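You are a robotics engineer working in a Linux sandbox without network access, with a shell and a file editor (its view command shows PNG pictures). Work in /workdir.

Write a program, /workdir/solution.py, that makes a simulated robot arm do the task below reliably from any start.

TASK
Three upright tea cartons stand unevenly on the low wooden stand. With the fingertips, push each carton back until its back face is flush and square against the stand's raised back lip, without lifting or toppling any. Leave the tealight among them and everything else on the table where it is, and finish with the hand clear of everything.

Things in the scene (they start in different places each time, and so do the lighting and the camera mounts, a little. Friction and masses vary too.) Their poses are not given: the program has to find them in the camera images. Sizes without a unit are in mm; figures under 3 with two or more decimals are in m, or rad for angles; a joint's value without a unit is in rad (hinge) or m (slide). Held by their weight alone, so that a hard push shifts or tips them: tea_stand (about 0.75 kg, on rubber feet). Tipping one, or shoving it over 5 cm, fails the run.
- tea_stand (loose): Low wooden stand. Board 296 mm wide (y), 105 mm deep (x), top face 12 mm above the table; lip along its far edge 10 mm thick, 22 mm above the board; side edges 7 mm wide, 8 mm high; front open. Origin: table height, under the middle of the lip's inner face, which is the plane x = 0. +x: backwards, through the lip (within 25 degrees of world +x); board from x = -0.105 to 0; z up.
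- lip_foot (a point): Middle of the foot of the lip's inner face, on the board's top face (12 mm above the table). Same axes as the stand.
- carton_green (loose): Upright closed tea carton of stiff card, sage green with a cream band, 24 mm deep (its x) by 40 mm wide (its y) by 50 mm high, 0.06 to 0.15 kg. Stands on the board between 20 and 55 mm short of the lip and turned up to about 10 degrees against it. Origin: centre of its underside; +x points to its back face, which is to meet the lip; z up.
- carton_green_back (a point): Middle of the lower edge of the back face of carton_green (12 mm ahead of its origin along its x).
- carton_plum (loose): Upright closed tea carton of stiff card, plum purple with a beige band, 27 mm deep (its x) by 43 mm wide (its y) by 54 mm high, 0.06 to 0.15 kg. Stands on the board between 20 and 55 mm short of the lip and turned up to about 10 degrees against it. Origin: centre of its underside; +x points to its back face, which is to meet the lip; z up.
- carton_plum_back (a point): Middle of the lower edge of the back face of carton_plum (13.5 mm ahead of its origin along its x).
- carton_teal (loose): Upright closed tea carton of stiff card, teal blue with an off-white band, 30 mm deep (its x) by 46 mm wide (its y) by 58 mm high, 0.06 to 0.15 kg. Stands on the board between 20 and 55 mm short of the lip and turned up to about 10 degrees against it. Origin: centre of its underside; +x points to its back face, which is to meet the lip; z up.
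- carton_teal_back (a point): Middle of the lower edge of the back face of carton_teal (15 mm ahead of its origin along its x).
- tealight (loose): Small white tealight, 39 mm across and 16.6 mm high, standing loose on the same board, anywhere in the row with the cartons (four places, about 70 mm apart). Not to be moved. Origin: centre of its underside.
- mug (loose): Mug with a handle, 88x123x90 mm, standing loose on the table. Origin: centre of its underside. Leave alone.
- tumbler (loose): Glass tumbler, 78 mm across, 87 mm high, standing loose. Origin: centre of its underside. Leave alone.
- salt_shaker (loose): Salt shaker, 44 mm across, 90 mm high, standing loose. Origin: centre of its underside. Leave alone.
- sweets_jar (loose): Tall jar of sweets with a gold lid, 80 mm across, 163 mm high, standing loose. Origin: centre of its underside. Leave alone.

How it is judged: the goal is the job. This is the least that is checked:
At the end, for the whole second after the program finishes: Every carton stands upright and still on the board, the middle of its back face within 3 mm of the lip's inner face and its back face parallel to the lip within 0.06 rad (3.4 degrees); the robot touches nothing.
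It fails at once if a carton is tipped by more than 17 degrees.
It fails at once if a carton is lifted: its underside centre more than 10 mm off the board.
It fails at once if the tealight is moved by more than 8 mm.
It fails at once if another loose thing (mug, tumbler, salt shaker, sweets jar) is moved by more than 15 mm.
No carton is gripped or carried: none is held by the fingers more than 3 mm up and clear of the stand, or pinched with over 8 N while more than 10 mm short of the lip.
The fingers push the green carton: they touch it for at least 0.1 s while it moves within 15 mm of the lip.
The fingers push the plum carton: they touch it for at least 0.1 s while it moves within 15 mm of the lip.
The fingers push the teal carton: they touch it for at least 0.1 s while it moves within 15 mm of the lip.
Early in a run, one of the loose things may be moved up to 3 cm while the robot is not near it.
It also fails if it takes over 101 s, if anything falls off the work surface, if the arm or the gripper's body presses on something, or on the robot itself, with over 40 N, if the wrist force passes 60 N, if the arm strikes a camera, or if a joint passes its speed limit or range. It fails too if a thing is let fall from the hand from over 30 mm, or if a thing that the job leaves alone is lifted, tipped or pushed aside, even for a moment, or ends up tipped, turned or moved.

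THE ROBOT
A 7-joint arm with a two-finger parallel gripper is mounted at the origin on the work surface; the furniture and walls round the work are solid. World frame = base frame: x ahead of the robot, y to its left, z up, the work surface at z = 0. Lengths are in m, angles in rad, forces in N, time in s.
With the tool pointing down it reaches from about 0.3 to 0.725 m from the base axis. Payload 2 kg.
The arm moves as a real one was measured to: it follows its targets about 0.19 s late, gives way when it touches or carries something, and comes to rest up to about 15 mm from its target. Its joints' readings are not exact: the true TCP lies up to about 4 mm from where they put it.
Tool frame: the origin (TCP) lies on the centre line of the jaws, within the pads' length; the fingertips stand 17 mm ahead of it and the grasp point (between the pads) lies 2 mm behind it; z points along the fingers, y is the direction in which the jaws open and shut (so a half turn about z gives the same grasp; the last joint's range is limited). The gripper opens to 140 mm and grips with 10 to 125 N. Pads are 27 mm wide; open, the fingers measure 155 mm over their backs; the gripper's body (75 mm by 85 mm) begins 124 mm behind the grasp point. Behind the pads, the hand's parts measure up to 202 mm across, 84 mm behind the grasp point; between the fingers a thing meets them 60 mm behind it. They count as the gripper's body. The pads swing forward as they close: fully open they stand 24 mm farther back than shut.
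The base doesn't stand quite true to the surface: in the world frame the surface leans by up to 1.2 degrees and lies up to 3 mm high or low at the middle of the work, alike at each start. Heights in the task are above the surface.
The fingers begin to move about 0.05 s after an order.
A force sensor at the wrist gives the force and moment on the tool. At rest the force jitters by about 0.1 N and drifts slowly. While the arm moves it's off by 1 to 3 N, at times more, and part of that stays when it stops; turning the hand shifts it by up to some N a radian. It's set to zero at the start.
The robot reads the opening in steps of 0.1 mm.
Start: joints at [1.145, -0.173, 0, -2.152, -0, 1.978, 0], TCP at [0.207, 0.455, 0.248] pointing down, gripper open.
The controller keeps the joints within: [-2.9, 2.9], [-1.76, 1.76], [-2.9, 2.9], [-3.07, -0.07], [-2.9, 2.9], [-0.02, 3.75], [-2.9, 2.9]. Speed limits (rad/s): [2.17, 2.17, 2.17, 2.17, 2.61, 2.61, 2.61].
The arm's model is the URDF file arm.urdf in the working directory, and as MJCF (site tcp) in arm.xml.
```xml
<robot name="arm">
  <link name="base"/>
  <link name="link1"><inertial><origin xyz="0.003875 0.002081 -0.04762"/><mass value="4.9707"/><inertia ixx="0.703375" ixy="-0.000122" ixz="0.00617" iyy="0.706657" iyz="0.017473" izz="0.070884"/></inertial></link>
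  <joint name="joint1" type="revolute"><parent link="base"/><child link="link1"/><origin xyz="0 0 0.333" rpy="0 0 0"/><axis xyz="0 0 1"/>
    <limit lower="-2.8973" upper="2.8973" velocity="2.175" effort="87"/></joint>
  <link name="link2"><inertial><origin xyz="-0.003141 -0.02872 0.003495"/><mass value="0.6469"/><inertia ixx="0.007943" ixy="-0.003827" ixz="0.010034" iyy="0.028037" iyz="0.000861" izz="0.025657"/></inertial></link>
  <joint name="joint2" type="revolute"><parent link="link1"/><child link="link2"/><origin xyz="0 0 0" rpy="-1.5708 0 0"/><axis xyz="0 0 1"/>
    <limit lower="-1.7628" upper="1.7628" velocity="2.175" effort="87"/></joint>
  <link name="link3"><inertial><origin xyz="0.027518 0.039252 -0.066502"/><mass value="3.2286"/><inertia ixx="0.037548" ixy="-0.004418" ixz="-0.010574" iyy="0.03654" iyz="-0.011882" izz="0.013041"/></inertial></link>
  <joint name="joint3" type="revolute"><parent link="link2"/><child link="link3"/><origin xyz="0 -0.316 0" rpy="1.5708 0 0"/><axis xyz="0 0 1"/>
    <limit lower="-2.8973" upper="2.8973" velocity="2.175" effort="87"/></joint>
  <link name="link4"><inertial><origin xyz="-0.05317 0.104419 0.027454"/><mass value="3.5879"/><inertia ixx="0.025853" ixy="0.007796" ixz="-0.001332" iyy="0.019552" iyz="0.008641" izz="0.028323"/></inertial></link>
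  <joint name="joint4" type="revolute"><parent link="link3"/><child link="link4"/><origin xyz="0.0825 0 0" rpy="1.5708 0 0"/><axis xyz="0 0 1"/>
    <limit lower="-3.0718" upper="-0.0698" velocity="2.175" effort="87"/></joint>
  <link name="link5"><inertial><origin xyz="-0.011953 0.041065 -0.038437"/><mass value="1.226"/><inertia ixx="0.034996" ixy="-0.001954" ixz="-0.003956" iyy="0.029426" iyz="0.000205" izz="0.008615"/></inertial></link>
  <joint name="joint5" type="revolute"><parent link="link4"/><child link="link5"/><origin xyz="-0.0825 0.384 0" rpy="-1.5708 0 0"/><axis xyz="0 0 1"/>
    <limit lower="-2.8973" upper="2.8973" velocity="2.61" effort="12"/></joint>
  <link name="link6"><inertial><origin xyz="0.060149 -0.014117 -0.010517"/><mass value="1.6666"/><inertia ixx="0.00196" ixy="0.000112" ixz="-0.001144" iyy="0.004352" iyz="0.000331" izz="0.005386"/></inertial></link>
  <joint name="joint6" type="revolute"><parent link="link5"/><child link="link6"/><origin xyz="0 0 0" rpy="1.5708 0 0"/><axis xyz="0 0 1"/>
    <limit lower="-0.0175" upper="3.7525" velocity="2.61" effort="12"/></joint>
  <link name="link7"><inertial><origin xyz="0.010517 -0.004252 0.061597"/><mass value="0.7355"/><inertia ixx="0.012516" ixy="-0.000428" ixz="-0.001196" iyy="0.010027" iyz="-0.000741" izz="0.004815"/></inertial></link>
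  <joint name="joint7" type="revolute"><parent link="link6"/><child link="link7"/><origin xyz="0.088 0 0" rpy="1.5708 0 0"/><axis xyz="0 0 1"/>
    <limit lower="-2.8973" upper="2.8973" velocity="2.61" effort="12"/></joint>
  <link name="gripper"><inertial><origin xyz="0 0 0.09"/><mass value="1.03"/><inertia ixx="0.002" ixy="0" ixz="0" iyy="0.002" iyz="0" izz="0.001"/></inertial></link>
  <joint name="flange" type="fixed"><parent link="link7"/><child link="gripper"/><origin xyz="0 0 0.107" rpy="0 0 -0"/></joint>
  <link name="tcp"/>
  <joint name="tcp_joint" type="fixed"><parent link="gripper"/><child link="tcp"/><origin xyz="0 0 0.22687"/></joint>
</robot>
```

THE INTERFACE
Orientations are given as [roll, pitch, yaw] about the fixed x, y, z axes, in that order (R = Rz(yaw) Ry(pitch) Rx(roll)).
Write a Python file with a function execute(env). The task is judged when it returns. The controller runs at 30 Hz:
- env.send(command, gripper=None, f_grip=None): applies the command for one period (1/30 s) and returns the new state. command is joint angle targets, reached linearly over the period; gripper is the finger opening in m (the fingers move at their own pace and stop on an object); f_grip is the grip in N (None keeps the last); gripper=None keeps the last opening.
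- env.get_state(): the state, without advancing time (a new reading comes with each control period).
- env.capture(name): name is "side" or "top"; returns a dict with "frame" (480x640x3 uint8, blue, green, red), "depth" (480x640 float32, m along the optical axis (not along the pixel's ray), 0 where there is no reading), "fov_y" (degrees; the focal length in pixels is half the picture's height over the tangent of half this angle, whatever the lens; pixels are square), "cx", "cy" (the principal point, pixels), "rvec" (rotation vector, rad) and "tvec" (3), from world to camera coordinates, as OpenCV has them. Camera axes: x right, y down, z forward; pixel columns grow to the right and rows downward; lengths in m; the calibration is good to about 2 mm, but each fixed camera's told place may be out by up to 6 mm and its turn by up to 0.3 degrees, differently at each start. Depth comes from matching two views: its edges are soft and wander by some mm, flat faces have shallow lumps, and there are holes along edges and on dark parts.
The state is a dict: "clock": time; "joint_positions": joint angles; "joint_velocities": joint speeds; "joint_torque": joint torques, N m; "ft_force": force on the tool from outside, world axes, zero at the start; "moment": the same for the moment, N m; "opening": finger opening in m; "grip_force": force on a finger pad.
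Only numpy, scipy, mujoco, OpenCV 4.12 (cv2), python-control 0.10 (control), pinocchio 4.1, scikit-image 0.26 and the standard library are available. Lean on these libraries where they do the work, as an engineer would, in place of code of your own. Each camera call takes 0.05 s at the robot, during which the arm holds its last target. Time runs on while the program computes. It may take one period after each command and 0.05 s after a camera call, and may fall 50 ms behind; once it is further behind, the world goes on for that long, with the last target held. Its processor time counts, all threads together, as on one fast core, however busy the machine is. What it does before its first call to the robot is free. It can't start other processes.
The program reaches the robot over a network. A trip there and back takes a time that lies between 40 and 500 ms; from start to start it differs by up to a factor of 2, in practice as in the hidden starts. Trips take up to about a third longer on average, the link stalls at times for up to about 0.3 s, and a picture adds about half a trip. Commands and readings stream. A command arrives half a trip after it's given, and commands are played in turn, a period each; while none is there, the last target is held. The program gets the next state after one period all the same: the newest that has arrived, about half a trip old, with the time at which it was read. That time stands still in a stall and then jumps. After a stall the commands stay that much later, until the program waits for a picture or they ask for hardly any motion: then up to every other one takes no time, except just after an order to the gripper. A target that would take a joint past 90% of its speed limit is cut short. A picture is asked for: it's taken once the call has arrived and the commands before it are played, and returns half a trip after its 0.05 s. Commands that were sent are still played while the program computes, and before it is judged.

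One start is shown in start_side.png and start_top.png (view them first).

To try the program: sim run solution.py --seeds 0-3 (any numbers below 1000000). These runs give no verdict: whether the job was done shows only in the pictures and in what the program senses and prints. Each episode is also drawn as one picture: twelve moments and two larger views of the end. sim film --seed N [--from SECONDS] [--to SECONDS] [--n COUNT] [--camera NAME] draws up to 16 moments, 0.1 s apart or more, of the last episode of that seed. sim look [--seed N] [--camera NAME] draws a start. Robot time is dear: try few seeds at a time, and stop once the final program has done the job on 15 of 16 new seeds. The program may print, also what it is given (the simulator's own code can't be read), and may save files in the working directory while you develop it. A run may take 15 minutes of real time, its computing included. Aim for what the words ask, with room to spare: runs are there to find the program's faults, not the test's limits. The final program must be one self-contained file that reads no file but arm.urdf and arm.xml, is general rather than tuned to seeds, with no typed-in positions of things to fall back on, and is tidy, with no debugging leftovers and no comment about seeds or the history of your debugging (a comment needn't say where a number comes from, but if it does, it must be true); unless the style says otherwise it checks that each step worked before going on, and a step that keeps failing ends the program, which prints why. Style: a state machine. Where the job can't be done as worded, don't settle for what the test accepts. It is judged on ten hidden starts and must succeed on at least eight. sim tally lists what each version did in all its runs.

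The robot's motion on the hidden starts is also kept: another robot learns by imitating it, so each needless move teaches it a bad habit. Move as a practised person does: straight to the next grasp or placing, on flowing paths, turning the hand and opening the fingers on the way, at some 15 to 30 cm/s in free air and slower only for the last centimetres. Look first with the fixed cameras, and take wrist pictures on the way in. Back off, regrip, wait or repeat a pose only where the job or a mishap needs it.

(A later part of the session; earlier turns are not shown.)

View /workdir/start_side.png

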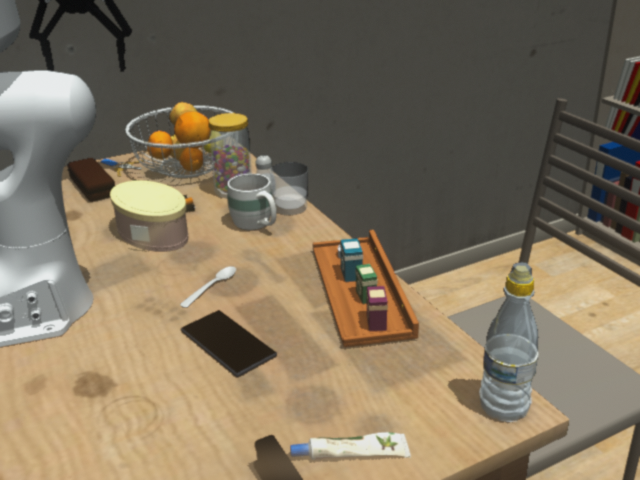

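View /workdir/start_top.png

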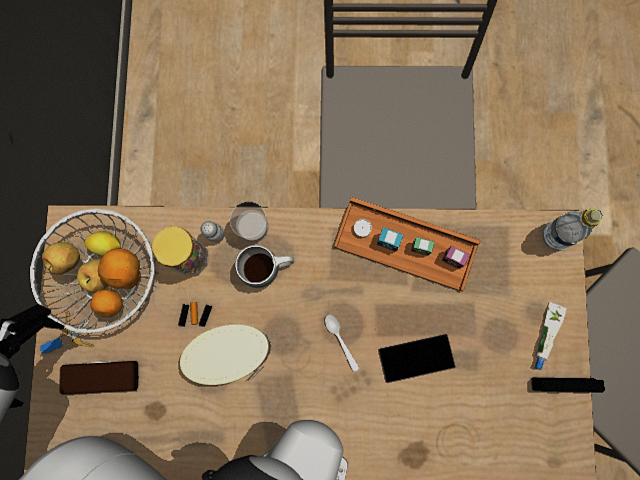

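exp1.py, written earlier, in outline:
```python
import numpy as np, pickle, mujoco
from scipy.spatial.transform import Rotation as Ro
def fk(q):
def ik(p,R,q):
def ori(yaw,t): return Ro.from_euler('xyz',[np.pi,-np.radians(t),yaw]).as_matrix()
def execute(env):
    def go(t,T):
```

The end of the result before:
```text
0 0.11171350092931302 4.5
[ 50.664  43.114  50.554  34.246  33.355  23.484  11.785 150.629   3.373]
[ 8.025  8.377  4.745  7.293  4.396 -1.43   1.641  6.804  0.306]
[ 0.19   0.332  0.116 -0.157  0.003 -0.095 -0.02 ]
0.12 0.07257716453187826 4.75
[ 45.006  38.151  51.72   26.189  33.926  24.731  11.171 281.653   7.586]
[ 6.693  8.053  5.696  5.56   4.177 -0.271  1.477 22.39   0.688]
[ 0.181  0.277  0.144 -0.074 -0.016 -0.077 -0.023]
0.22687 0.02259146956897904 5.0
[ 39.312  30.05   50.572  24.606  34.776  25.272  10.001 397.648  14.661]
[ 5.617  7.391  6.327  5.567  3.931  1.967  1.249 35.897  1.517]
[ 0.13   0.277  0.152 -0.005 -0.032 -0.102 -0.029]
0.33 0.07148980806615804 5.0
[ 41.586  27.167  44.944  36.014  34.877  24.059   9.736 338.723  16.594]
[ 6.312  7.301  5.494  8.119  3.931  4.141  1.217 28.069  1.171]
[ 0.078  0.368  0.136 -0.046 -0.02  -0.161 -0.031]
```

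```bash
cd /workdir; cat > ident2.py <<'E'
import numpy as np, pickle, mujoco
from exp1 import *
np.set_printoptions(precision=3,suppress=True,linewidth=160)
log,pics=pickle.load(open('data/exp1.pkl','rb'))
qc=np.array([l[0] for l in log]);g=lambda k:np.array([l[1][k] for l in log])
q=g('joint_positions');t=g('clock');tau=g('joint_torque');v=g('joint_velocities')
from scipy.ndimage import median_filter,gaussian_filter1d as gf
n=np.arange(len(t));off=t-n/30;jit=(off-median_filter(off,31))*30
Kq=np.diag([40,30,50,25,35,25,10.]);Dq=np.diag([4,6,5,5,3,2,1.]);Kx=np.diag([400]*3+[15]*3);Dx=np.diag([37]*3+[2]*3)
acc=gf(v,1.5,axis=0,order=1)*30
def Jf(a):
    p,R,J=fk(a);J=J.copy();J[:3]+=np.cross(J[3:].T,-.22687*R[:,2]).T;return J
for d in(5,5.5,5.75,6,6.25):
  e=np.array([np.interp(n+jit-d,n,qc[:,j]) for j in range(7)]).T-q;U=[];Y=[];I=[]
  for i,a in enumerate(q):
    J=Jf(a);mujoco.mj_forward(M,Dt);Y.append(tau[i]-Dt.qfrc_bias);r=np.zeros(7);mujoco.mj_mulM(M,Dt,r,acc[i]);I.append(r)
    U.append((Kq+J.T@Kx@J)@e[i]-(Dq+J.T@Dx@J)@v[i])
  U,Y,I=map(np.array,(U,Y,I));print(d,(Y-U)[140:510].std(0),(Y-U)[140:510].mean(0))
o=(Y-U)[140:510].mean(0);Fr=Y-o-I
for j in range(7):
  for nm,sl in(('transit',slice(10,125)),('work',slice(135,530))):
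    a=Fr[sl,j];w=v[sl,j];print(j,nm,[(round(np.median(a[m]),2),round(a[m].std(),2),m.sum()) if m.any() else None for m in(w>.01,w<-.01)])
for tilt in(0,10,18,22,26):
  for p,yaw in(([.48,-.13,.04],-.4),([.41,-.33,.04],-.4),([.44,-.10,.04],0),([.44,-.35,.04],0),([.40,-.12,.04],.4),([.48,-.33,.04],.4)):
    a=np.array([np.arctan2(p[1],p[0]),.2,0,-2.5,0,2.7,0])
    for k in np.linspace(0,1,40): a=ik(np.array(p),ori(yaw,tilt*k),a)
    J=Jf(a);Jt=fk(a)[2][:3];C=Jt@np.linalg.inv(Kq+J.T@Kx@J)@Jt.T;Rz=Ro.from_euler('z',yaw).as_matrix()
    print(tilt,p,yaw,a,(Rz.T@C@Rz)[0]*1000)
E
python ident2.py
```

```text
5 [0.089 0.062 0.031 0.044 0.111 0.012 0.036] [ 0.157  0.261  0.153 -0.008 -0.058 -0.1   -0.02 ]
5.5 [0.057 0.052 0.066 0.052 0.06  0.012 0.018] [ 0.13   0.264  0.137  0.008 -0.042 -0.099 -0.026]
5.75 [0.089 0.054 0.093 0.08  0.064 0.013 0.017] [ 0.116  0.266  0.129  0.017 -0.034 -0.099 -0.029]
6 [0.13  0.059 0.121 0.112 0.087 0.014 0.023] [ 0.103  0.267  0.12   0.025 -0.026 -0.098 -0.032]
6.25 [0.175 0.068 0.149 0.144 0.119 0.015 0.033] [ 0.089  0.269  0.112  0.033 -0.018 -0.098 -0.035]
0 transit [None, (np.float64(-0.66), np.float64(0.16), np.int64(108))]
0 work [(np.float64(0.77), np.float64(0.01), np.int64(22)), (np.float64(-0.7), np.float64(0.08), np.int64(79))]
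1 transit [(np.float64(0.6), np.float64(0.12), np.int64(51)), (np.float64(-0.86), np.float64(0.11), np.int64(52))]
1 work [(np.float64(0.87), np.float64(0.05), np.int64(106)), (np.float64(-0.96), np.float64(0.03), np.int64(49))]
2 transit [(np.float64(0.51), np.float64(0.04), np.int64(26)), (np.float64(-0.27), np.float64(0.39), np.int64(56))]
2 work [(np.float64(0.51), np.float64(0.08), np.int64(39)), (np.float64(-0.75), np.float64(0.02), np.int64(12))]
3 transit [(np.float64(-0.22), np.float64(0.02), np.int64(3)), (np.float64(-1.62), np.float64(0.16), np.int64(76))]
3 work [(np.float64(0.04), np.float64(0.04), np.int64(96)), (np.float64(-1.42), np.float64(0.02), np.int64(45))]
4 transit [(np.float64(1.0), np.float64(0.02), np.int64(8)), (np.float64(-0.72), np.float64(0.01), np.int64(38))]
4 work [(np.float64(0.98), np.float64(0.02), np.int64(107)), (np.float64(-0.79), np.float64(0.01), np.int64(45))]
5 transit [(np.float64(0.54), np.float64(0.04), np.int64(103)), None]
5 work [(np.float64(0.53), np.float64(0.01), np.int64(40)), (np.float64(-1.04), np.float64(0.02), np.int64(31))]
6 transit [(np.float64(0.41), np.float64(0.02), np.int64(53)), (np.float64(-0.33), np.float64(0.01), np.int64(18))]
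6 work [(np.float64(0.39), np.float64(0.01), np.int64(33)), (np.float64(-0.31), np.float64(0.01), np.int64(99))]
0 [0.48, -0.13, 0.04] -0.4 [-0.264  0.115 -0.    -2.403 -0.     2.518  0.136] [3.279 0.1   0.964]
0 [0.41, -0.33, 0.04] -0.4 [-0.678  0.185  0.    -2.303 -0.     2.488 -0.278] [ 3.242 -0.16   0.896]
0 [0.44, -0.1, 0.04] 0 [-0.223  0.001  0.    -2.557 -0.     2.558 -0.223] [ 3.242 -0.209  1.017]
0 [0.44, -0.35, 0.04] 0 [-0.672  0.272  0.    -2.172 -0.     2.444 -0.672] [ 3.105 -0.214  0.693]
0 [0.4, -0.12, 0.04] 0.4 [-0.291 -0.085  0.    -2.665 -0.     2.58  -0.691] [ 2.819 -0.557  0.847]
0 [0.48, -0.33, 0.04] 0.4 [-0.602  0.322  0.    -2.095 -0.     2.417 -1.002] [ 3.02  -0.156  0.464]
10 [0.48, -0.13, 0.04] -0.4 [-0.26   0.028 -0.    -2.595 -0.071  2.795  0.205] [3.106 0.169 1.314]
10 [0.41, -0.33, 0.04] -0.4 [-0.691  0.1    0.002 -2.492  0.132  2.757 -0.407] [ 3.021 -0.266  1.221]
10 [0.44, -0.1, 0.04] 0 [-0.228 -0.084 -0.001 -2.738  0.125  2.821 -0.345] [ 3.02  -0.32   1.364]
10 [0.44, -0.35, 0.04] 0 [-0.71   0.201  0.004 -2.328  0.239  2.65  -0.911] [ 2.763 -0.224  0.914]
10 [0.4, -0.12, 0.04] 0.4 [-0.319 -0.153 -0.006 -2.794  0.308  2.756 -1.004] [ 2.373 -0.506  1.064]
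10 [0.48, -0.33, 0.04] 0.4 [-0.66   0.274  0.004 -2.2    0.27   2.544 -1.274] [ 2.742 -0.002  0.609]
18 [0.48, -0.13, 0.04] -0.4 [-0.29  -0.002 -0.004 -2.723 -0.295  3.028  0.394] [2.908 0.253 1.534]
18 [0.41, -0.33, 0.04] -0.4 [-0.668  0.068  0.013 -2.609  0.451  2.963 -0.689] [ 2.743 -0.304  1.407]
18 [0.44, -0.1, 0.04] 0 [-0.153 -0.111 -0.018 -2.847  0.489  3.033 -0.65 ] [ 2.766 -0.354  1.575]
18 [0.44, -0.35, 0.04] 0 [-0.724  0.171  0.012 -2.412  0.579  2.767 -1.234] [ 2.512 -0.033  1.023]
18 [0.4, -0.12, 0.04] 0.4 [-0.304 -0.177 -0.015 -2.851  0.736  2.838 -1.408] [ 2.273 -0.14   1.191]
18 [0.48, -0.33, 0.04] 0.4 [-0.701  0.257  0.008 -2.252  0.546  2.589 -1.55 ] [2.63  0.236 0.691]
22 [0.48, -0.13, 0.04] -0.4 [-0.363  0.007 -0.014 -2.741 -0.729  3.129  0.75 ] [2.729 0.21  1.59 ]
22 [0.41, -0.33, 0.04] -0.4 [-0.631  0.069  0.026 -2.625  0.817  3.039 -1.005] [ 2.599 -0.151  1.455]
22 [0.44, -0.1, 0.04] 0 [-0.041 -0.097 -0.041 -2.838  1.     3.11  -1.077] [ 2.662 -0.084  1.623]
22 [0.44, -0.35, 0.04] 0 [-0.726  0.164  0.014 -2.434  0.797  2.796 -1.442] [2.484 0.145 1.072]
22 [0.4, -0.12, 0.04] 0.4 [-0.305 -0.18  -0.017 -2.858  0.982  2.843 -1.646] [2.396 0.086 1.251]
22 [0.48, -0.33, 0.04] 0.4 [-0.722  0.254  0.009 -2.267  0.69   2.589 -1.695] [2.633 0.358 0.734]
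26 [0.48, -0.13, 0.04] -0.4 [-0.44   0.043 -0.02  -2.647 -1.508  3.169  1.454] [ 2.663 -0.274  1.55 ]
26 [0.41, -0.33, 0.04] -0.4 [-0.585  0.083  0.024 -2.592  1.305  3.071 -1.451] [2.61  0.205 1.481]
26 [0.44, -0.1, 0.04] 0 [-0.028 -0.068 -0.013 -2.757  1.647  3.124 -1.685] [2.808 0.405 1.599]
26 [0.44, -0.35, 0.04] 0 [-0.729  0.161  0.012 -2.445  1.022  2.799 -1.661] [2.534 0.322 1.129]
26 [0.4, -0.12, 0.04] 0.4 [-0.325 -0.179 -0.016 -2.858  1.206  2.822 -1.878] [2.55  0.243 1.305]
26 [0.48, -0.33, 0.04] 0.4 [-0.745  0.256  0.008 -2.276  0.827  2.574 -1.837] [2.661 0.461 0.782]
```

```bash
cd /workdir; cat > solution.py <<'E'
"""Push three tea cartons flush against the back lip of their stand.

The hand leans back with its fingers slightly apart, so that the two fingertips
meet a carton low down and square it, and the top camera can see past the wrist.
Paths are planned in the stand's frame. The fingertips are located in the same
pictures as the stand, which cancels the errors of the cameras and the joints.

States: SURVEY -> APPROACH -> LOCATE_HAND -> AIM -> PUSH -> MOVE_ON -> CHECK -> AIM ...
and, after the last carton, PUSH -> WITHDRAW -> CHECK -> DONE.
"""
from collections import Counter, deque
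from dataclasses import dataclass
from enum import Enum, auto
from itertools import product

import cv2
import mujoco
import numpy as np
from scipy.ndimage import gaussian_filter1d
from scipy.optimize import least_squares
from scipy.spatial.transform import Rotation
from scipy.special import expit

PERIOD = 1 / 30

# The stand, in its own frame.
STAND_HALF_WIDTH = 0.148
STAND_DEPTH = 0.105
BOARD_TOP = 0.012
RAIL_TOP = 0.020
RAIL_WIDTH = 0.007
LIP_TOP = 0.034
LIP_THICKNESS = 0.010

# Depth, width and height of the things on it, and the cartons' hues (OpenCV scale).
SIZES = {"green": (0.024, 0.040, 0.050), "plum": (0.027, 0.043, 0.054),
         "teal": (0.030, 0.046, 0.058), "tealight": (0.039, 0.039, 0.0166)}
CARTON_HUES = {"green": (40, 82), "plum": (145, 177), "teal": (86, 110)}
LABEL_SHARE = (0.76, 0.50)  # of a carton's top, along its depth and its width

# The hand. The tip is the middle of the fingertips' leading edges, in the tool frame.
OPENING = 0.012
PAD_WIDTH = 0.027
PAD_THICKNESS = 0.0075
FINGERS_HALF_SPAN = OPENING / 2 + PAD_THICKNESS
TIP = np.array([PAD_WIDTH / 2, 0.0, 0.017])
LEAN = np.radians(22)

# Heights of the tip above the table, and its distances from the things.
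PUSH_HEIGHT = BOARD_TOP + 0.016
TRAVEL_HEIGHT = PUSH_HEIGHT + 0.004
HOVER_HEIGHT = PUSH_HEIGHT + 0.026
PARK_HEIGHT = 0.095
HOVER_STANDOFF = 0.050
STANDOFF = 0.018
LANE_MARGIN = 0.004

FREE_SPEED = 0.30
NEAR_SPEED = 0.16
PUSH_SPEED = 0.05
SEAT_SPEED = 0.012
ACCELERATION = 0.6
SEAT_ZONE = 0.005   # the lip is expected this near to where it was seen
SEAT_TRAVEL = 0.010  # the most that the tip's target may run on past the lip
SEAT_FORCE = 1.5
JAM_FORCE = 6.0

FLUSH_GAP = 0.002
FLUSH_ANGLE = 0.045
MAX_TRIES = 3


class NotSeen(Exception):
    """Something could not be found in a picture."""


@dataclass
class Frame:
    origin: np.ndarray
    axes: np.ndarray

    def to_world(self, points):
        return np.asarray(points) @ self.axes.T + self.origin

    def to_local(self, points):
        return (np.asarray(points) - self.origin) @ self.axes

    def moved(self, x, y, yaw):
        return Frame(self.to_world([x, y, 0]), self.axes @ about_z(yaw))

    @property
    def yaw(self):
        return np.arctan2(self.axes[1, 0], self.axes[0, 0])


@dataclass
class Thing:
    """A carton or the tealight, with its pose in the stand's frame."""
    name: str
    x: float
    y: float
    yaw: float = 0.0

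    @property
    def depth(self):
        return SIZES[self.name][0]

    @property
    def width(self):
        return SIZES[self.name][1]

    @property
    def front(self):
        return self.x - (self.depth * np.cos(self.yaw) + self.width * abs(np.sin(self.yaw))) / 2

    @property
    def half_span(self):
        return (self.width * np.cos(self.yaw) + self.depth * abs(np.sin(self.yaw))) / 2

    @property
    def gap(self):
        return -self.x - self.depth / 2 * np.cos(self.yaw)

    @property
    def flush(self):
        return abs(self.gap) < FLUSH_GAP and abs(self.yaw) < FLUSH_ANGLE


def about_z(angle):
    c, s = np.cos(angle), np.sin(angle)
    return np.array([[c, -s, 0], [s, c, 0], [0, 0, 1]])


# ---------------------------------------------------------------- perception

class View:
    """One picture, with its camera's geometry."""

    def __init__(self, shot):
        self.image = shot["frame"]
        self.depth = shot["depth"]
        self.focal = len(self.image) / 2 / np.tan(np.radians(shot["fov_y"]) / 2)
        self.centre = np.array([shot["cx"], shot["cy"]])
        axes = cv2.Rodrigues(np.asarray(shot["rvec"], float))[0].T
        self.camera = Frame(-axes @ np.ravel(shot["tvec"]), axes)

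    def project(self, points):
        local = self.camera.to_local(points)
        return local[..., :2] / local[..., 2:] * self.focal + self.centre

    def rays(self, pixels):
        return np.c_[(pixels - self.centre) / self.focal, np.ones(len(pixels))] @ self.camera.axes.T

    def points(self, pixels):
        """World points from depth; a hole gives the camera's own place."""
        return self.camera.origin + self.rays(pixels) * self.depth[pixels[:, 1], pixels[:, 0], None]

    def on_plane(self, pixels, frame, height):
        """Where the pixels' rays reach a height in a frame, in that frame."""
        start, rays = frame.to_local(self.camera.origin), self.rays(pixels) @ frame.axes
        return start + rays * ((height - start[2]) / rays[:, 2])[:, None]

    def colours(self, pixels):
        return self.image[pixels[:, 1], pixels[:, 0]]

    def grid(self, step):
        rows, columns = self.depth.shape
        return np.mgrid[:columns:step, :rows:step].reshape(2, -1).T

    def pixels_of(self, points):
        """The pixels inside the silhouette of the points' convex hull."""
        mask = np.zeros(self.depth.shape, np.uint8)
        cv2.fillConvexPoly(mask, np.rint(hull(self.project(points))).astype(np.int32), 1)
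        pixels = cv2.findNonZero(mask)
        if pixels is None:
            raise NotSeen("the stand is out of the picture")
        return pixels[:, 0]


def box(xs, ys, zs):
    return np.array(list(product(xs, ys, zs)))


def centred_box(depth, width, zs):
    return box((-depth / 2, depth / 2), (-width / 2, width / 2), zs)


def hull(pixels):
    return pixels[cv2.convexHull(pixels.astype(np.float32), returnPoints=False)[:, 0]]


def outward_normals(starts, ends):
    along = ends - starts
    return along[:, ::-1] * [1, -1] / np.linalg.norm(along, axis=1, keepdims=True)


def depths_inside(pixels, polygon):
    """How far each pixel lies inside each edge of a convex polygon."""
    normals = outward_normals(polygon, np.roll(polygon, -1, axis=0))
    return np.sum(polygon * normals, axis=1) - pixels @ normals.T


def sample_edges(starts, ends, spacing):
    """Points along the edges of an outline, with their outward normals."""
    points, normals = [], []
    for start, end, normal in zip(starts, ends, outward_normals(starts, ends)):
        count = max(1, int(np.linalg.norm(end - start) / spacing))
        points.append(start + np.outer((np.arange(count) + 0.5) / count, end - start))
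        normals.append(np.tile(normal, (count, 1)))
    return np.vstack(points), np.vstack(normals)


def largest_cluster(pixels, bridge, least, what):
    """The largest group of pixels that hangs together across gaps of `bridge` pixels."""
    if len(pixels) >= least:
        local = pixels - pixels.min(axis=0)
        mask = np.zeros(local.max(axis=0) + 1, np.uint8)
        mask[tuple(local.T)] = 1
        grown = cv2.dilate(mask, np.ones((bridge, bridge), np.uint8))
        labels = cv2.connectedComponents(grown)[1][tuple(local.T)]
        pixels = pixels[labels == np.bincount(labels).argmax()]
    if len(pixels) < least:
        raise NotSeen(f"cannot see the {what}")
    return pixels


def match_outline(image, points, normals, reach, step, turning=False):
    """Slide an outline, coarse to fine, to where `image` falls most from inside to outside.

    Returns the moved points and the fall at each of them.
    """
    radius = np.linalg.norm(points - points.mean(axis=0), axis=1).max()
    points, normals = (points @ [1, 1j]).astype(np.complex64), (normals @ [1, 1j]).astype(np.complex64)

    def read(places):
        rows = places.reshape(-1, len(points), 1).astype(np.complex64).view(np.float32)
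        return cv2.remap(image, rows, None, cv2.INTER_LINEAR, borderMode=cv2.BORDER_REPLICATE)

    while step > 0.05:
        offsets = np.arange(-round(reach / step), round(reach / step) + 1) * step
        shifts = (offsets[:, None] + 1j * offsets).reshape(-1, 1, 1)
        turns = np.exp(1j * (offsets if turning else np.zeros(1)) / radius)[:, None]
        trials = (points - points.mean()) * turns + points.mean() + shifts
        across = normals * turns * max(step, 0.8)
        falls = read(trials - across) - read(trials + across)
        best = falls.mean(axis=1).argmax()
        shift, turn = divmod(best, len(turns))
        points, normals = trials[shift, turn], normals * turns[turn]
        reach, step = step, step / 2
    return np.c_[points.real, points.imag], falls[best]


def fit_table(points):
    """The table's frame, from points of which most lie on it."""
    if len(points) < 100:
        raise NotSeen("cannot see the table")
    terms = np.c_[points[:, :2], np.ones(len(points))]
    plane = np.array([0, 0, np.median(points[:, 2])])
    for band in (0.012, 0.006, 0.005, 0.005):
        near = abs(terms @ plane - points[:, 2]) < band
        plane = np.linalg.lstsq(terms[near], points[near, 2], rcond=None)[0]
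    return Frame(np.array([0, 0, plane[2]]), Rotation.from_rotvec([plane[1], -plane[0], 0]).as_matrix())


class Scene:
    """The stand and the things on it, as the top camera places them."""

    def __init__(self, top):
        pixels = top.grid(3)
        points = top.points(pixels)
        low = abs(points[:, 2]) < 0.05
        pixels, points = pixels[low], points[low]
        colours = top.colours(pixels).astype(float)
        heights = fit_table(points).to_local(points)[:, 2]
        self.table_colour = np.median(colours[abs(heights) < 0.004], axis=0)

        wooden = (self.redness(colours) > 0.2) & (heights > 0.005)
        board = largest_cluster(pixels[wooden], 5, 200, "stand")
        self.wood_colour = np.median(top.colours(board), axis=0)
        around = np.linalg.norm(points - top.points(board).mean(axis=0), axis=1) < 0.3
        table = fit_table(points[around & ~wooden])

        footprint = top.on_plane(board, table, BOARD_TOP)[:, :2].astype(np.float32)
        middle, _, angle = cv2.minAreaRect(footprint)
        yaw = np.radians((angle + 45) % 90 - 45)
        self.stand = table.moved(*middle, yaw).moved((STAND_DEPTH - LIP_THICKNESS) / 2, 0, 0)
        self.things = {}
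        self.update(top, needed=SIZES)

    def redness(self, colours):
        """Zero on the table, in light or shade, and about a half on the stand's wood."""
        blue, _, red = self.table_colour.astype(np.float32)
        return colours[..., 2].astype(np.float32) / red - colours[..., 0].astype(np.float32) / blue

    def update(self, top, needed):
        """Measure everything afresh. A hidden thing keeps its pose unless it is needed."""
        model, seen = self.find_stand_outline(top, turning=True)
        found = top.on_plane(seen, self.stand, model[:, 2])
        before, after = model[:, :2] @ [1, 1j], found[:, :2] @ [1, 1j]
        yaw = np.angle(np.vdot(before - before.mean(), after - after.mean()))
        shift = after.mean() - before.mean() * np.exp(1j * yaw)
        self.stand = self.stand.moved(shift.real, shift.imag, yaw)

        space = box((-STAND_DEPTH - 0.02, LIP_THICKNESS), (-STAND_HALF_WIDTH, STAND_HALF_WIDTH), (0, 0.075))
        pixels = top.pixels_of(self.stand.to_world(space))
        hsv = cv2.cvtColor(top.colours(pixels)[None], cv2.COLOR_BGR2HSV)[0].T
        heights = self.stand.to_local(top.points(pixels))[:, 2]
        for name, (_, _, height) in SIZES.items():
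            level = abs(heights - BOARD_TOP - height) < 0.012
            find = self.find_carton if name in CARTON_HUES else self.find_tealight
            try:
                self.things[name] = find(top, name, pixels[level], *hsv[:, level])
            except NotSeen:
                if name in needed:
                    raise

    def find_stand_outline(self, view, turning):
        """Points on the outer edges of the stand's top faces, and the pixels where they are seen."""
        w, front, back = STAND_HALF_WIDTH, -STAND_DEPTH, LIP_THICKNESS
        edges = np.array([[(back, w, LIP_TOP), (back, -w, LIP_TOP)],
                          [(0, -w, RAIL_TOP), (front, -w, RAIL_TOP)],
                          [(front, -w, BOARD_TOP), (front, w, BOARD_TOP)],
                          [(front, w, RAIL_TOP), (0, w, RAIL_TOP)]])
        counts = (48, 12, 32, 12)
        model = np.vstack([np.linspace(*edge, count + 2)[1:-1] for edge, count in zip(edges, counts)])
        ends = view.project(self.stand.to_world(edges))
        normals = np.repeat(outward_normals(ends[:, 0], ends[:, 1]), counts, axis=0)
        image = cv2.GaussianBlur(self.redness(view.image).clip(-0.1, None), (0, 0), 0.7)
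        seen, falls = match_outline(image, view.project(self.stand.to_world(model)), normals, 18, 3, turning)
        if np.mean(falls > 0.08) < 0.5:
            raise NotSeen("cannot make out the stand's outline")
        return model, seen

    def find_tealight(self, top, name, pixels, hue, saturation, value):
        diameter, _, height = SIZES[name]
        disc = largest_cluster(pixels[(saturation < 70) & (value > 70)], 2, 100, name)
        rim = top.on_plane(disc, self.stand, BOARD_TOP + height)[:, :2].astype(np.float32)
        middle, radius = cv2.minEnclosingCircle(rim)
        if abs(radius - diameter / 2) > 0.005:
            raise NotSeen("cannot make out the tealight")
        return Thing(name, *middle)

    def find_carton(self, top, name, pixels, hue, saturation, value):
        """Find a carton by its hue, then fit a drawing of its sides, top and label to the picture."""
        depth, width, height = SIZES[name]
        lid = BOARD_TOP + height
        lowest, highest = CARTON_HUES[name]
        coloured = (hue >= lowest) & (hue <= highest) & (saturation > 45) & (value > 40)
        patch = largest_cluster(pixels[coloured], 12, 50, f"{name} carton")
        middle, _, angle = cv2.minAreaRect(top.on_plane(patch, self.stand, lid)[:, :2].astype(np.float32))
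        guess = np.array([*middle, np.radians((angle + 45) % 90 - 45)])

        shapes = (centred_box(depth, width, (BOARD_TOP, lid)), centred_box(depth, width, (lid,)),
                  centred_box(depth * LABEL_SHARE[0], width * LABEL_SHARE[1], (lid,)))
        window = top.pixels_of(self.stand.moved(*guess).to_world(centred_box(depth + 0.008, width + 0.01, (lid,))))
        # Leaving out the wood's own colour makes the board and its shadows vanish.
        tints = top.colours(window) @ np.linalg.svd(self.wood_colour[None])[2][1:].T

        def cover(frame, shape):
            return expit(depths_inside(window, hull(top.project(frame.to_world(shape)))) / 0.4).prod(axis=1)

        beyond_lip = cover(self.stand, box((LIP_THICKNESS, 0.1), (-0.3, 0.3), (LIP_TOP,)))

        def misfit(pose):
            frame = self.stand.moved(*pose)
            layers = [cover(frame, shape) for shape in shapes]
            layers = np.column_stack([*layers, beyond_lip * (1 - layers[0])])
            paints = np.linalg.solve(layers.T @ layers + 0.01 * np.eye(4), layers.T @ tints)
            return (layers @ paints - tints).ravel()

        fit = least_squares(misfit, guess, x_scale=(0.001, 0.001, 0.05), ftol=1e-4, max_nfev=15)
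        if np.linalg.norm(fit.fun) > 0.35 * np.linalg.norm(tints):
            raise NotSeen(f"the {name} carton is hidden or not upright")
        return Thing(name, *fit.x)

    def hand_offset(self, top, side, tool):
        """From where the joints put the fingertips to where they are seen, in the top camera's world."""
        model, seen = self.find_stand_outline(side, turning=False)
        side_error = np.mean(seen - side.project(self.stand.to_world(model)), axis=0)
        shifts = np.r_[finger_shift(top, tool), finger_shift(side, tool) - side_error]
        tip, nudge = tool.to_world(TIP), 0.001
        slopes = np.vstack([(view.project(tip + nudge * np.eye(3)) - view.project(tip)).T / nudge
                            for view in (top, side)])
        offset = np.linalg.lstsq(slopes, shifts, rcond=None)[0]
        if np.linalg.norm(slopes @ offset - shifts) > 1.5 or np.linalg.norm(offset) > 0.02:
            raise NotSeen("the cameras disagree about the fingertips")
        return offset


def finger_shift(view, tool):
    """How many pixels from their expected place the black fingertips appear."""
    pads = [hull(view.project(tool.to_world(box((-TIP[0], TIP[0]), (side * OPENING / 2, side * FINGERS_HALF_SPAN),
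                                                (TIP[2] - 0.06, TIP[2]))))) for side in (-1, 1)]
    points, normals = sample_edges(np.vstack(pads), np.vstack([np.roll(pad, -1, axis=0) for pad in pads]), 0.7)
    bare = np.all([depths_inside(points, pad).min(axis=1) < 0.01 for pad in pads], axis=0)
    tip, shank = view.project(tool.to_world([TIP, TIP - [0, 0, 0.04]]))
    jaws = np.subtract(*view.project(tool.to_world([TIP + [0, 0.01, 0], TIP])))
    ahead = np.subtract(*view.project(tool.to_world([TIP + [0.01, 0, 0], TIP])))
    from_above = abs(np.linalg.det([jaws, ahead])) > abs(np.linalg.det([(tip - shank) / 4, ahead]))
    bare &= (points - shank) @ (ahead if from_above else tip - shank) > 0
    blackness = cv2.GaussianBlur(1 - np.sqrt(view.image[..., 2] / np.float32(255)), (0, 0), 0.6)
    seen, falls = match_outline(blackness, points[bare], normals[bare], 10, 1)
    if np.mean(falls > 0.05) < 0.6:
        raise NotSeen("cannot make out the fingertips")
    return np.mean(seen - points[bare], axis=0)
E
cp solution.py part1.py
cat > pv.py <<'E'
import numpy as np, pickle, cv2, time
import solution as S
from solution import *
np.set_printoptions(precision=1,suppress=True,linewidth=170)
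def crop(view,polys,c,w,h,k):
    x0,y0=int(c[0]-w/2),int(c[1]-h/2);im=cv2.resize(view.image[y0:y0+h,x0:x0+w],None,fx=k,fy=k,interpolation=cv2.INTER_CUBIC)
    for p in polys: cv2.polylines(im,[np.rint(((p-[x0,y0]+.5)*k-.5)*16).astype(np.int32)],True,(255,0,255),1,cv2.LINE_AA,4)
    return im
def polys(sc,v):
    P=[hull(v.project(sc.stand.to_world(box((0,.01),(-.148,.148),(.034,))))),hull(v.project(sc.stand.to_world(box((-.105,0),(-.141,.141),(.012,)))))]
    for t in sc.things.values():
        d,w,h=SIZES[t.name];P.append(hull(v.project(sc.stand.moved(t.x,t.y,t.yaw).to_world(centred_box(d,w,(h+.012,))))))
    return P
def show(sc): return str(sc.stand.origin*1000)+' %.2f '%np.degrees(sc.stand.yaw)+' '.join('%s %.1f %.1f %.1f|'%(t.name,t.gap*1e3,t.y*1e3,np.degrees(t.yaw)) for t in sc.things.values())
def pads(v,tool): return [hull(v.project(tool.to_world(box((-TIP[0],TIP[0]),(s*OPENING/2,s*FINGERS_HALF_SPAN),(TIP[2]-.06,TIP[2]))))) for s in(-1,1)]
if __name__=='__main__':
  ims=[]
  for i in range(6):
    d=pickle.load(open(f'data/s{i}.pkl','rb'))
    for c in d['top']:
        t=time.process_time();v=View(c);sc=Scene(v);print(i,'%.3f'%(time.process_time()-t),show(sc))
    ims.append(crop(v,polys(sc,v),v.project(sc.stand.to_world([-.045,0,.02])),160,100,4))
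  from exp1 import fk
  log,pics=pickle.load(open('data/exp1.pkl','rb'));sc=Scene(View(pics[0][0]));a=[];b=[]
  for t,s,st in pics[1:]:
    t,s=View(t),View(s);sc.update(t,());print(show(sc));tool=Frame(*fk(st['joint_positions'])[:2])
    for v,l in((t,a),(s,b)):
        try: sh=finger_shift(v,tool)
        except NotSeen as e: sh=0;print(e)
        print(sh);l.append(crop(v,[p+sh for p in pads(v,tool)],v.project(tool.origin),48,40,10))
    try: print('off',sc.hand_offset(t,s,tool)*1e3)
    except NotSeen as e: print(e)
  cv2.imwrite('pics/e.png',np.vstack([np.hstack(ims[:3]),np.hstack(ims[3:]),np.hstack(a),np.hstack(b)]))
E
OMP_NUM_THREADS=1 OPENBLAS_NUM_THREADS=1 python pv.py
```

View /workdir/pics/e.png

```text
0 0.061 [ 514.4 -279.     5.4] -20.45 green 27.1 -38.6 3.7| plum 25.6 -104.5 -8.4| teal 32.3 38.4 -5.9| tealight 21.2 108.2 0.0|
0 0.053 [ 514.3 -279.3    5.3] -20.52 green 26.9 -38.4 2.9| plum 25.4 -104.3 -8.6| teal 32.3 38.6 -5.8| tealight 21.8 107.8 0.0|
0 0.049 [ 514.4 -279.1    5.3] -20.53 green 27.2 -38.6 3.4| plum 25.6 -104.5 -8.4| teal 32.5 38.4 -5.7| tealight 21.6 107.6 0.0|
1 0.046 [ 505.8 -198.1   -4.2] -5.44 green 41.7 104.3 -1.6| plum 39.5 -32.8 1.0| teal 32.6 31.3 -1.1| tealight 39.2 -105.2 0.0|
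1 0.054 [ 505.8 -197.9   -3.5] -5.40 green 41.5 104.3 -1.6| plum 39.4 -32.9 0.9| teal 32.4 31.2 -1.1| tealight 39.2 -105.2 0.0|
1 0.056 [ 506.  -197.9   -3.8] -5.42 green 41.7 104.2 -1.6| plum 39.6 -32.9 0.9| teal 32.7 31.2 -1.1| tealight 39.5 -105.2 0.0|
2 0.045 [ 509.6 -275.3    1.2] -19.17 green 42.4 36.1 -7.1| plum 36.9 -34.1 -6.0| teal 21.7 -103.6 2.3| tealight 27.0 105.9 0.0|
2 0.047 [ 509.5 -275.2    1.4] -19.17 green 42.5 36.2 -6.7| plum 36.9 -34.0 -5.9| teal 21.7 -103.5 2.3| tealight 26.9 106.4 0.0|
2 0.043 [ 509.5 -275.4    1.1] -19.13 green 42.1 36.3 -7.2| plum 36.9 -33.9 -6.0| teal 21.8 -103.4 2.3| tealight 26.9 106.1 0.0|
3 0.048 [ 502.  -288.8   -0.4] -11.28 green 39.0 -34.7 -5.8| plum 46.2 104.2 0.4| teal 39.9 -104.5 8.5| tealight 23.9 32.0 0.0|
3 0.048 [ 501.9 -288.7   -0.1] -11.26 green 38.9 -34.6 -6.0| plum 45.9 104.3 0.9| teal 39.7 -104.4 8.5| tealight 23.7 32.0 0.0|
3 0.051 [ 501.9 -288.8    0.1] -11.27 green 38.8 -34.5 -5.9| plum 45.9 104.3 0.7| teal 39.7 -104.3 8.5| tealight 23.6 31.5 0.0|
4 0.054 [ 513.  -252.4   -6.2] -19.27 green 24.4 36.7 -6.1| plum 29.2 105.2 -0.5| teal 32.4 -31.0 -2.3| tealight 16.6 -101.0 0.0|
4 0.047 [ 513.1 -252.3   -6.6] -19.24 green 24.5 36.5 -5.7| plum 29.2 105.1 -0.7| teal 32.4 -31.2 -2.4| tealight 16.4 -101.2 0.0|
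4 0.044 [ 513.1 -252.5   -7.6] -19.28 green 24.6 36.6 -5.5| plum 29.5 105.2 -0.6| teal 32.6 -31.1 -2.3| tealight 16.6 -101.2 0.0|
5 0.053 [ 502.5 -274.6   -3.1] -12.73 green 39.5 -31.8 7.5| plum 46.0 37.2 7.4| teal 27.7 -103.6 -4.7| tealight 29.5 102.6 0.0|
5 0.051 [ 502.4 -274.6   -3.1] -12.76 green 39.4 -31.9 7.6| plum 46.0 37.1 7.4| teal 27.4 -103.7 -5.2| tealight 29.5 102.6 0.0|
5 0.046 [ 502.4 -274.7   -3.4] -12.75 green 39.5 -31.7 7.5| plum 46.0 37.3 7.5| teal 27.6 -103.5 -4.7| tealight 29.5 102.7 0.0|
[ 514.2 -279.3    5.4] -20.52 green 26.7 -38.4 4.9| plum 25.3 -104.2 -8.6| teal 32.2 38.7 -5.8| tealight 21.7 108.0 0.0|
[ 0.8 -0.5]
[-2.1  1.8]
off [ 0.6 -0.9  7.8]
[ 514.2 -279.1    5.4] -20.52 green 27.0 -38.9 3.3| plum 25.3 -104.4 -8.4| teal 32.2 38.5 -5.7| tealight 21.6 107.4 0.0|
[0.9 0.1]
[-2.3  1.9]
off [-0.4 -1.3  8. ]
[ 514.2 -279.5    5.4] -20.59 green 26.9 -38.1 3.5| plum 25.2 -104.1 -8.6| teal 32.4 38.8 -5.7| tealight 21.9 108.0 0.0|
[0.6 0.3]
[-2.4  2. ]
off [-0.2 -0.3  6.7]
[ 514.4 -278.8    5.4] -20.37 green 26.9 -38.8 2.8| plum 25.6 -104.7 -8.5| teal 32.4 38.8 -5.7| tealight 17.4 115.7 0.0|
[ 1.1 -1.1]
[-1.3  1.1]
the cameras disagree about the fingertips
```

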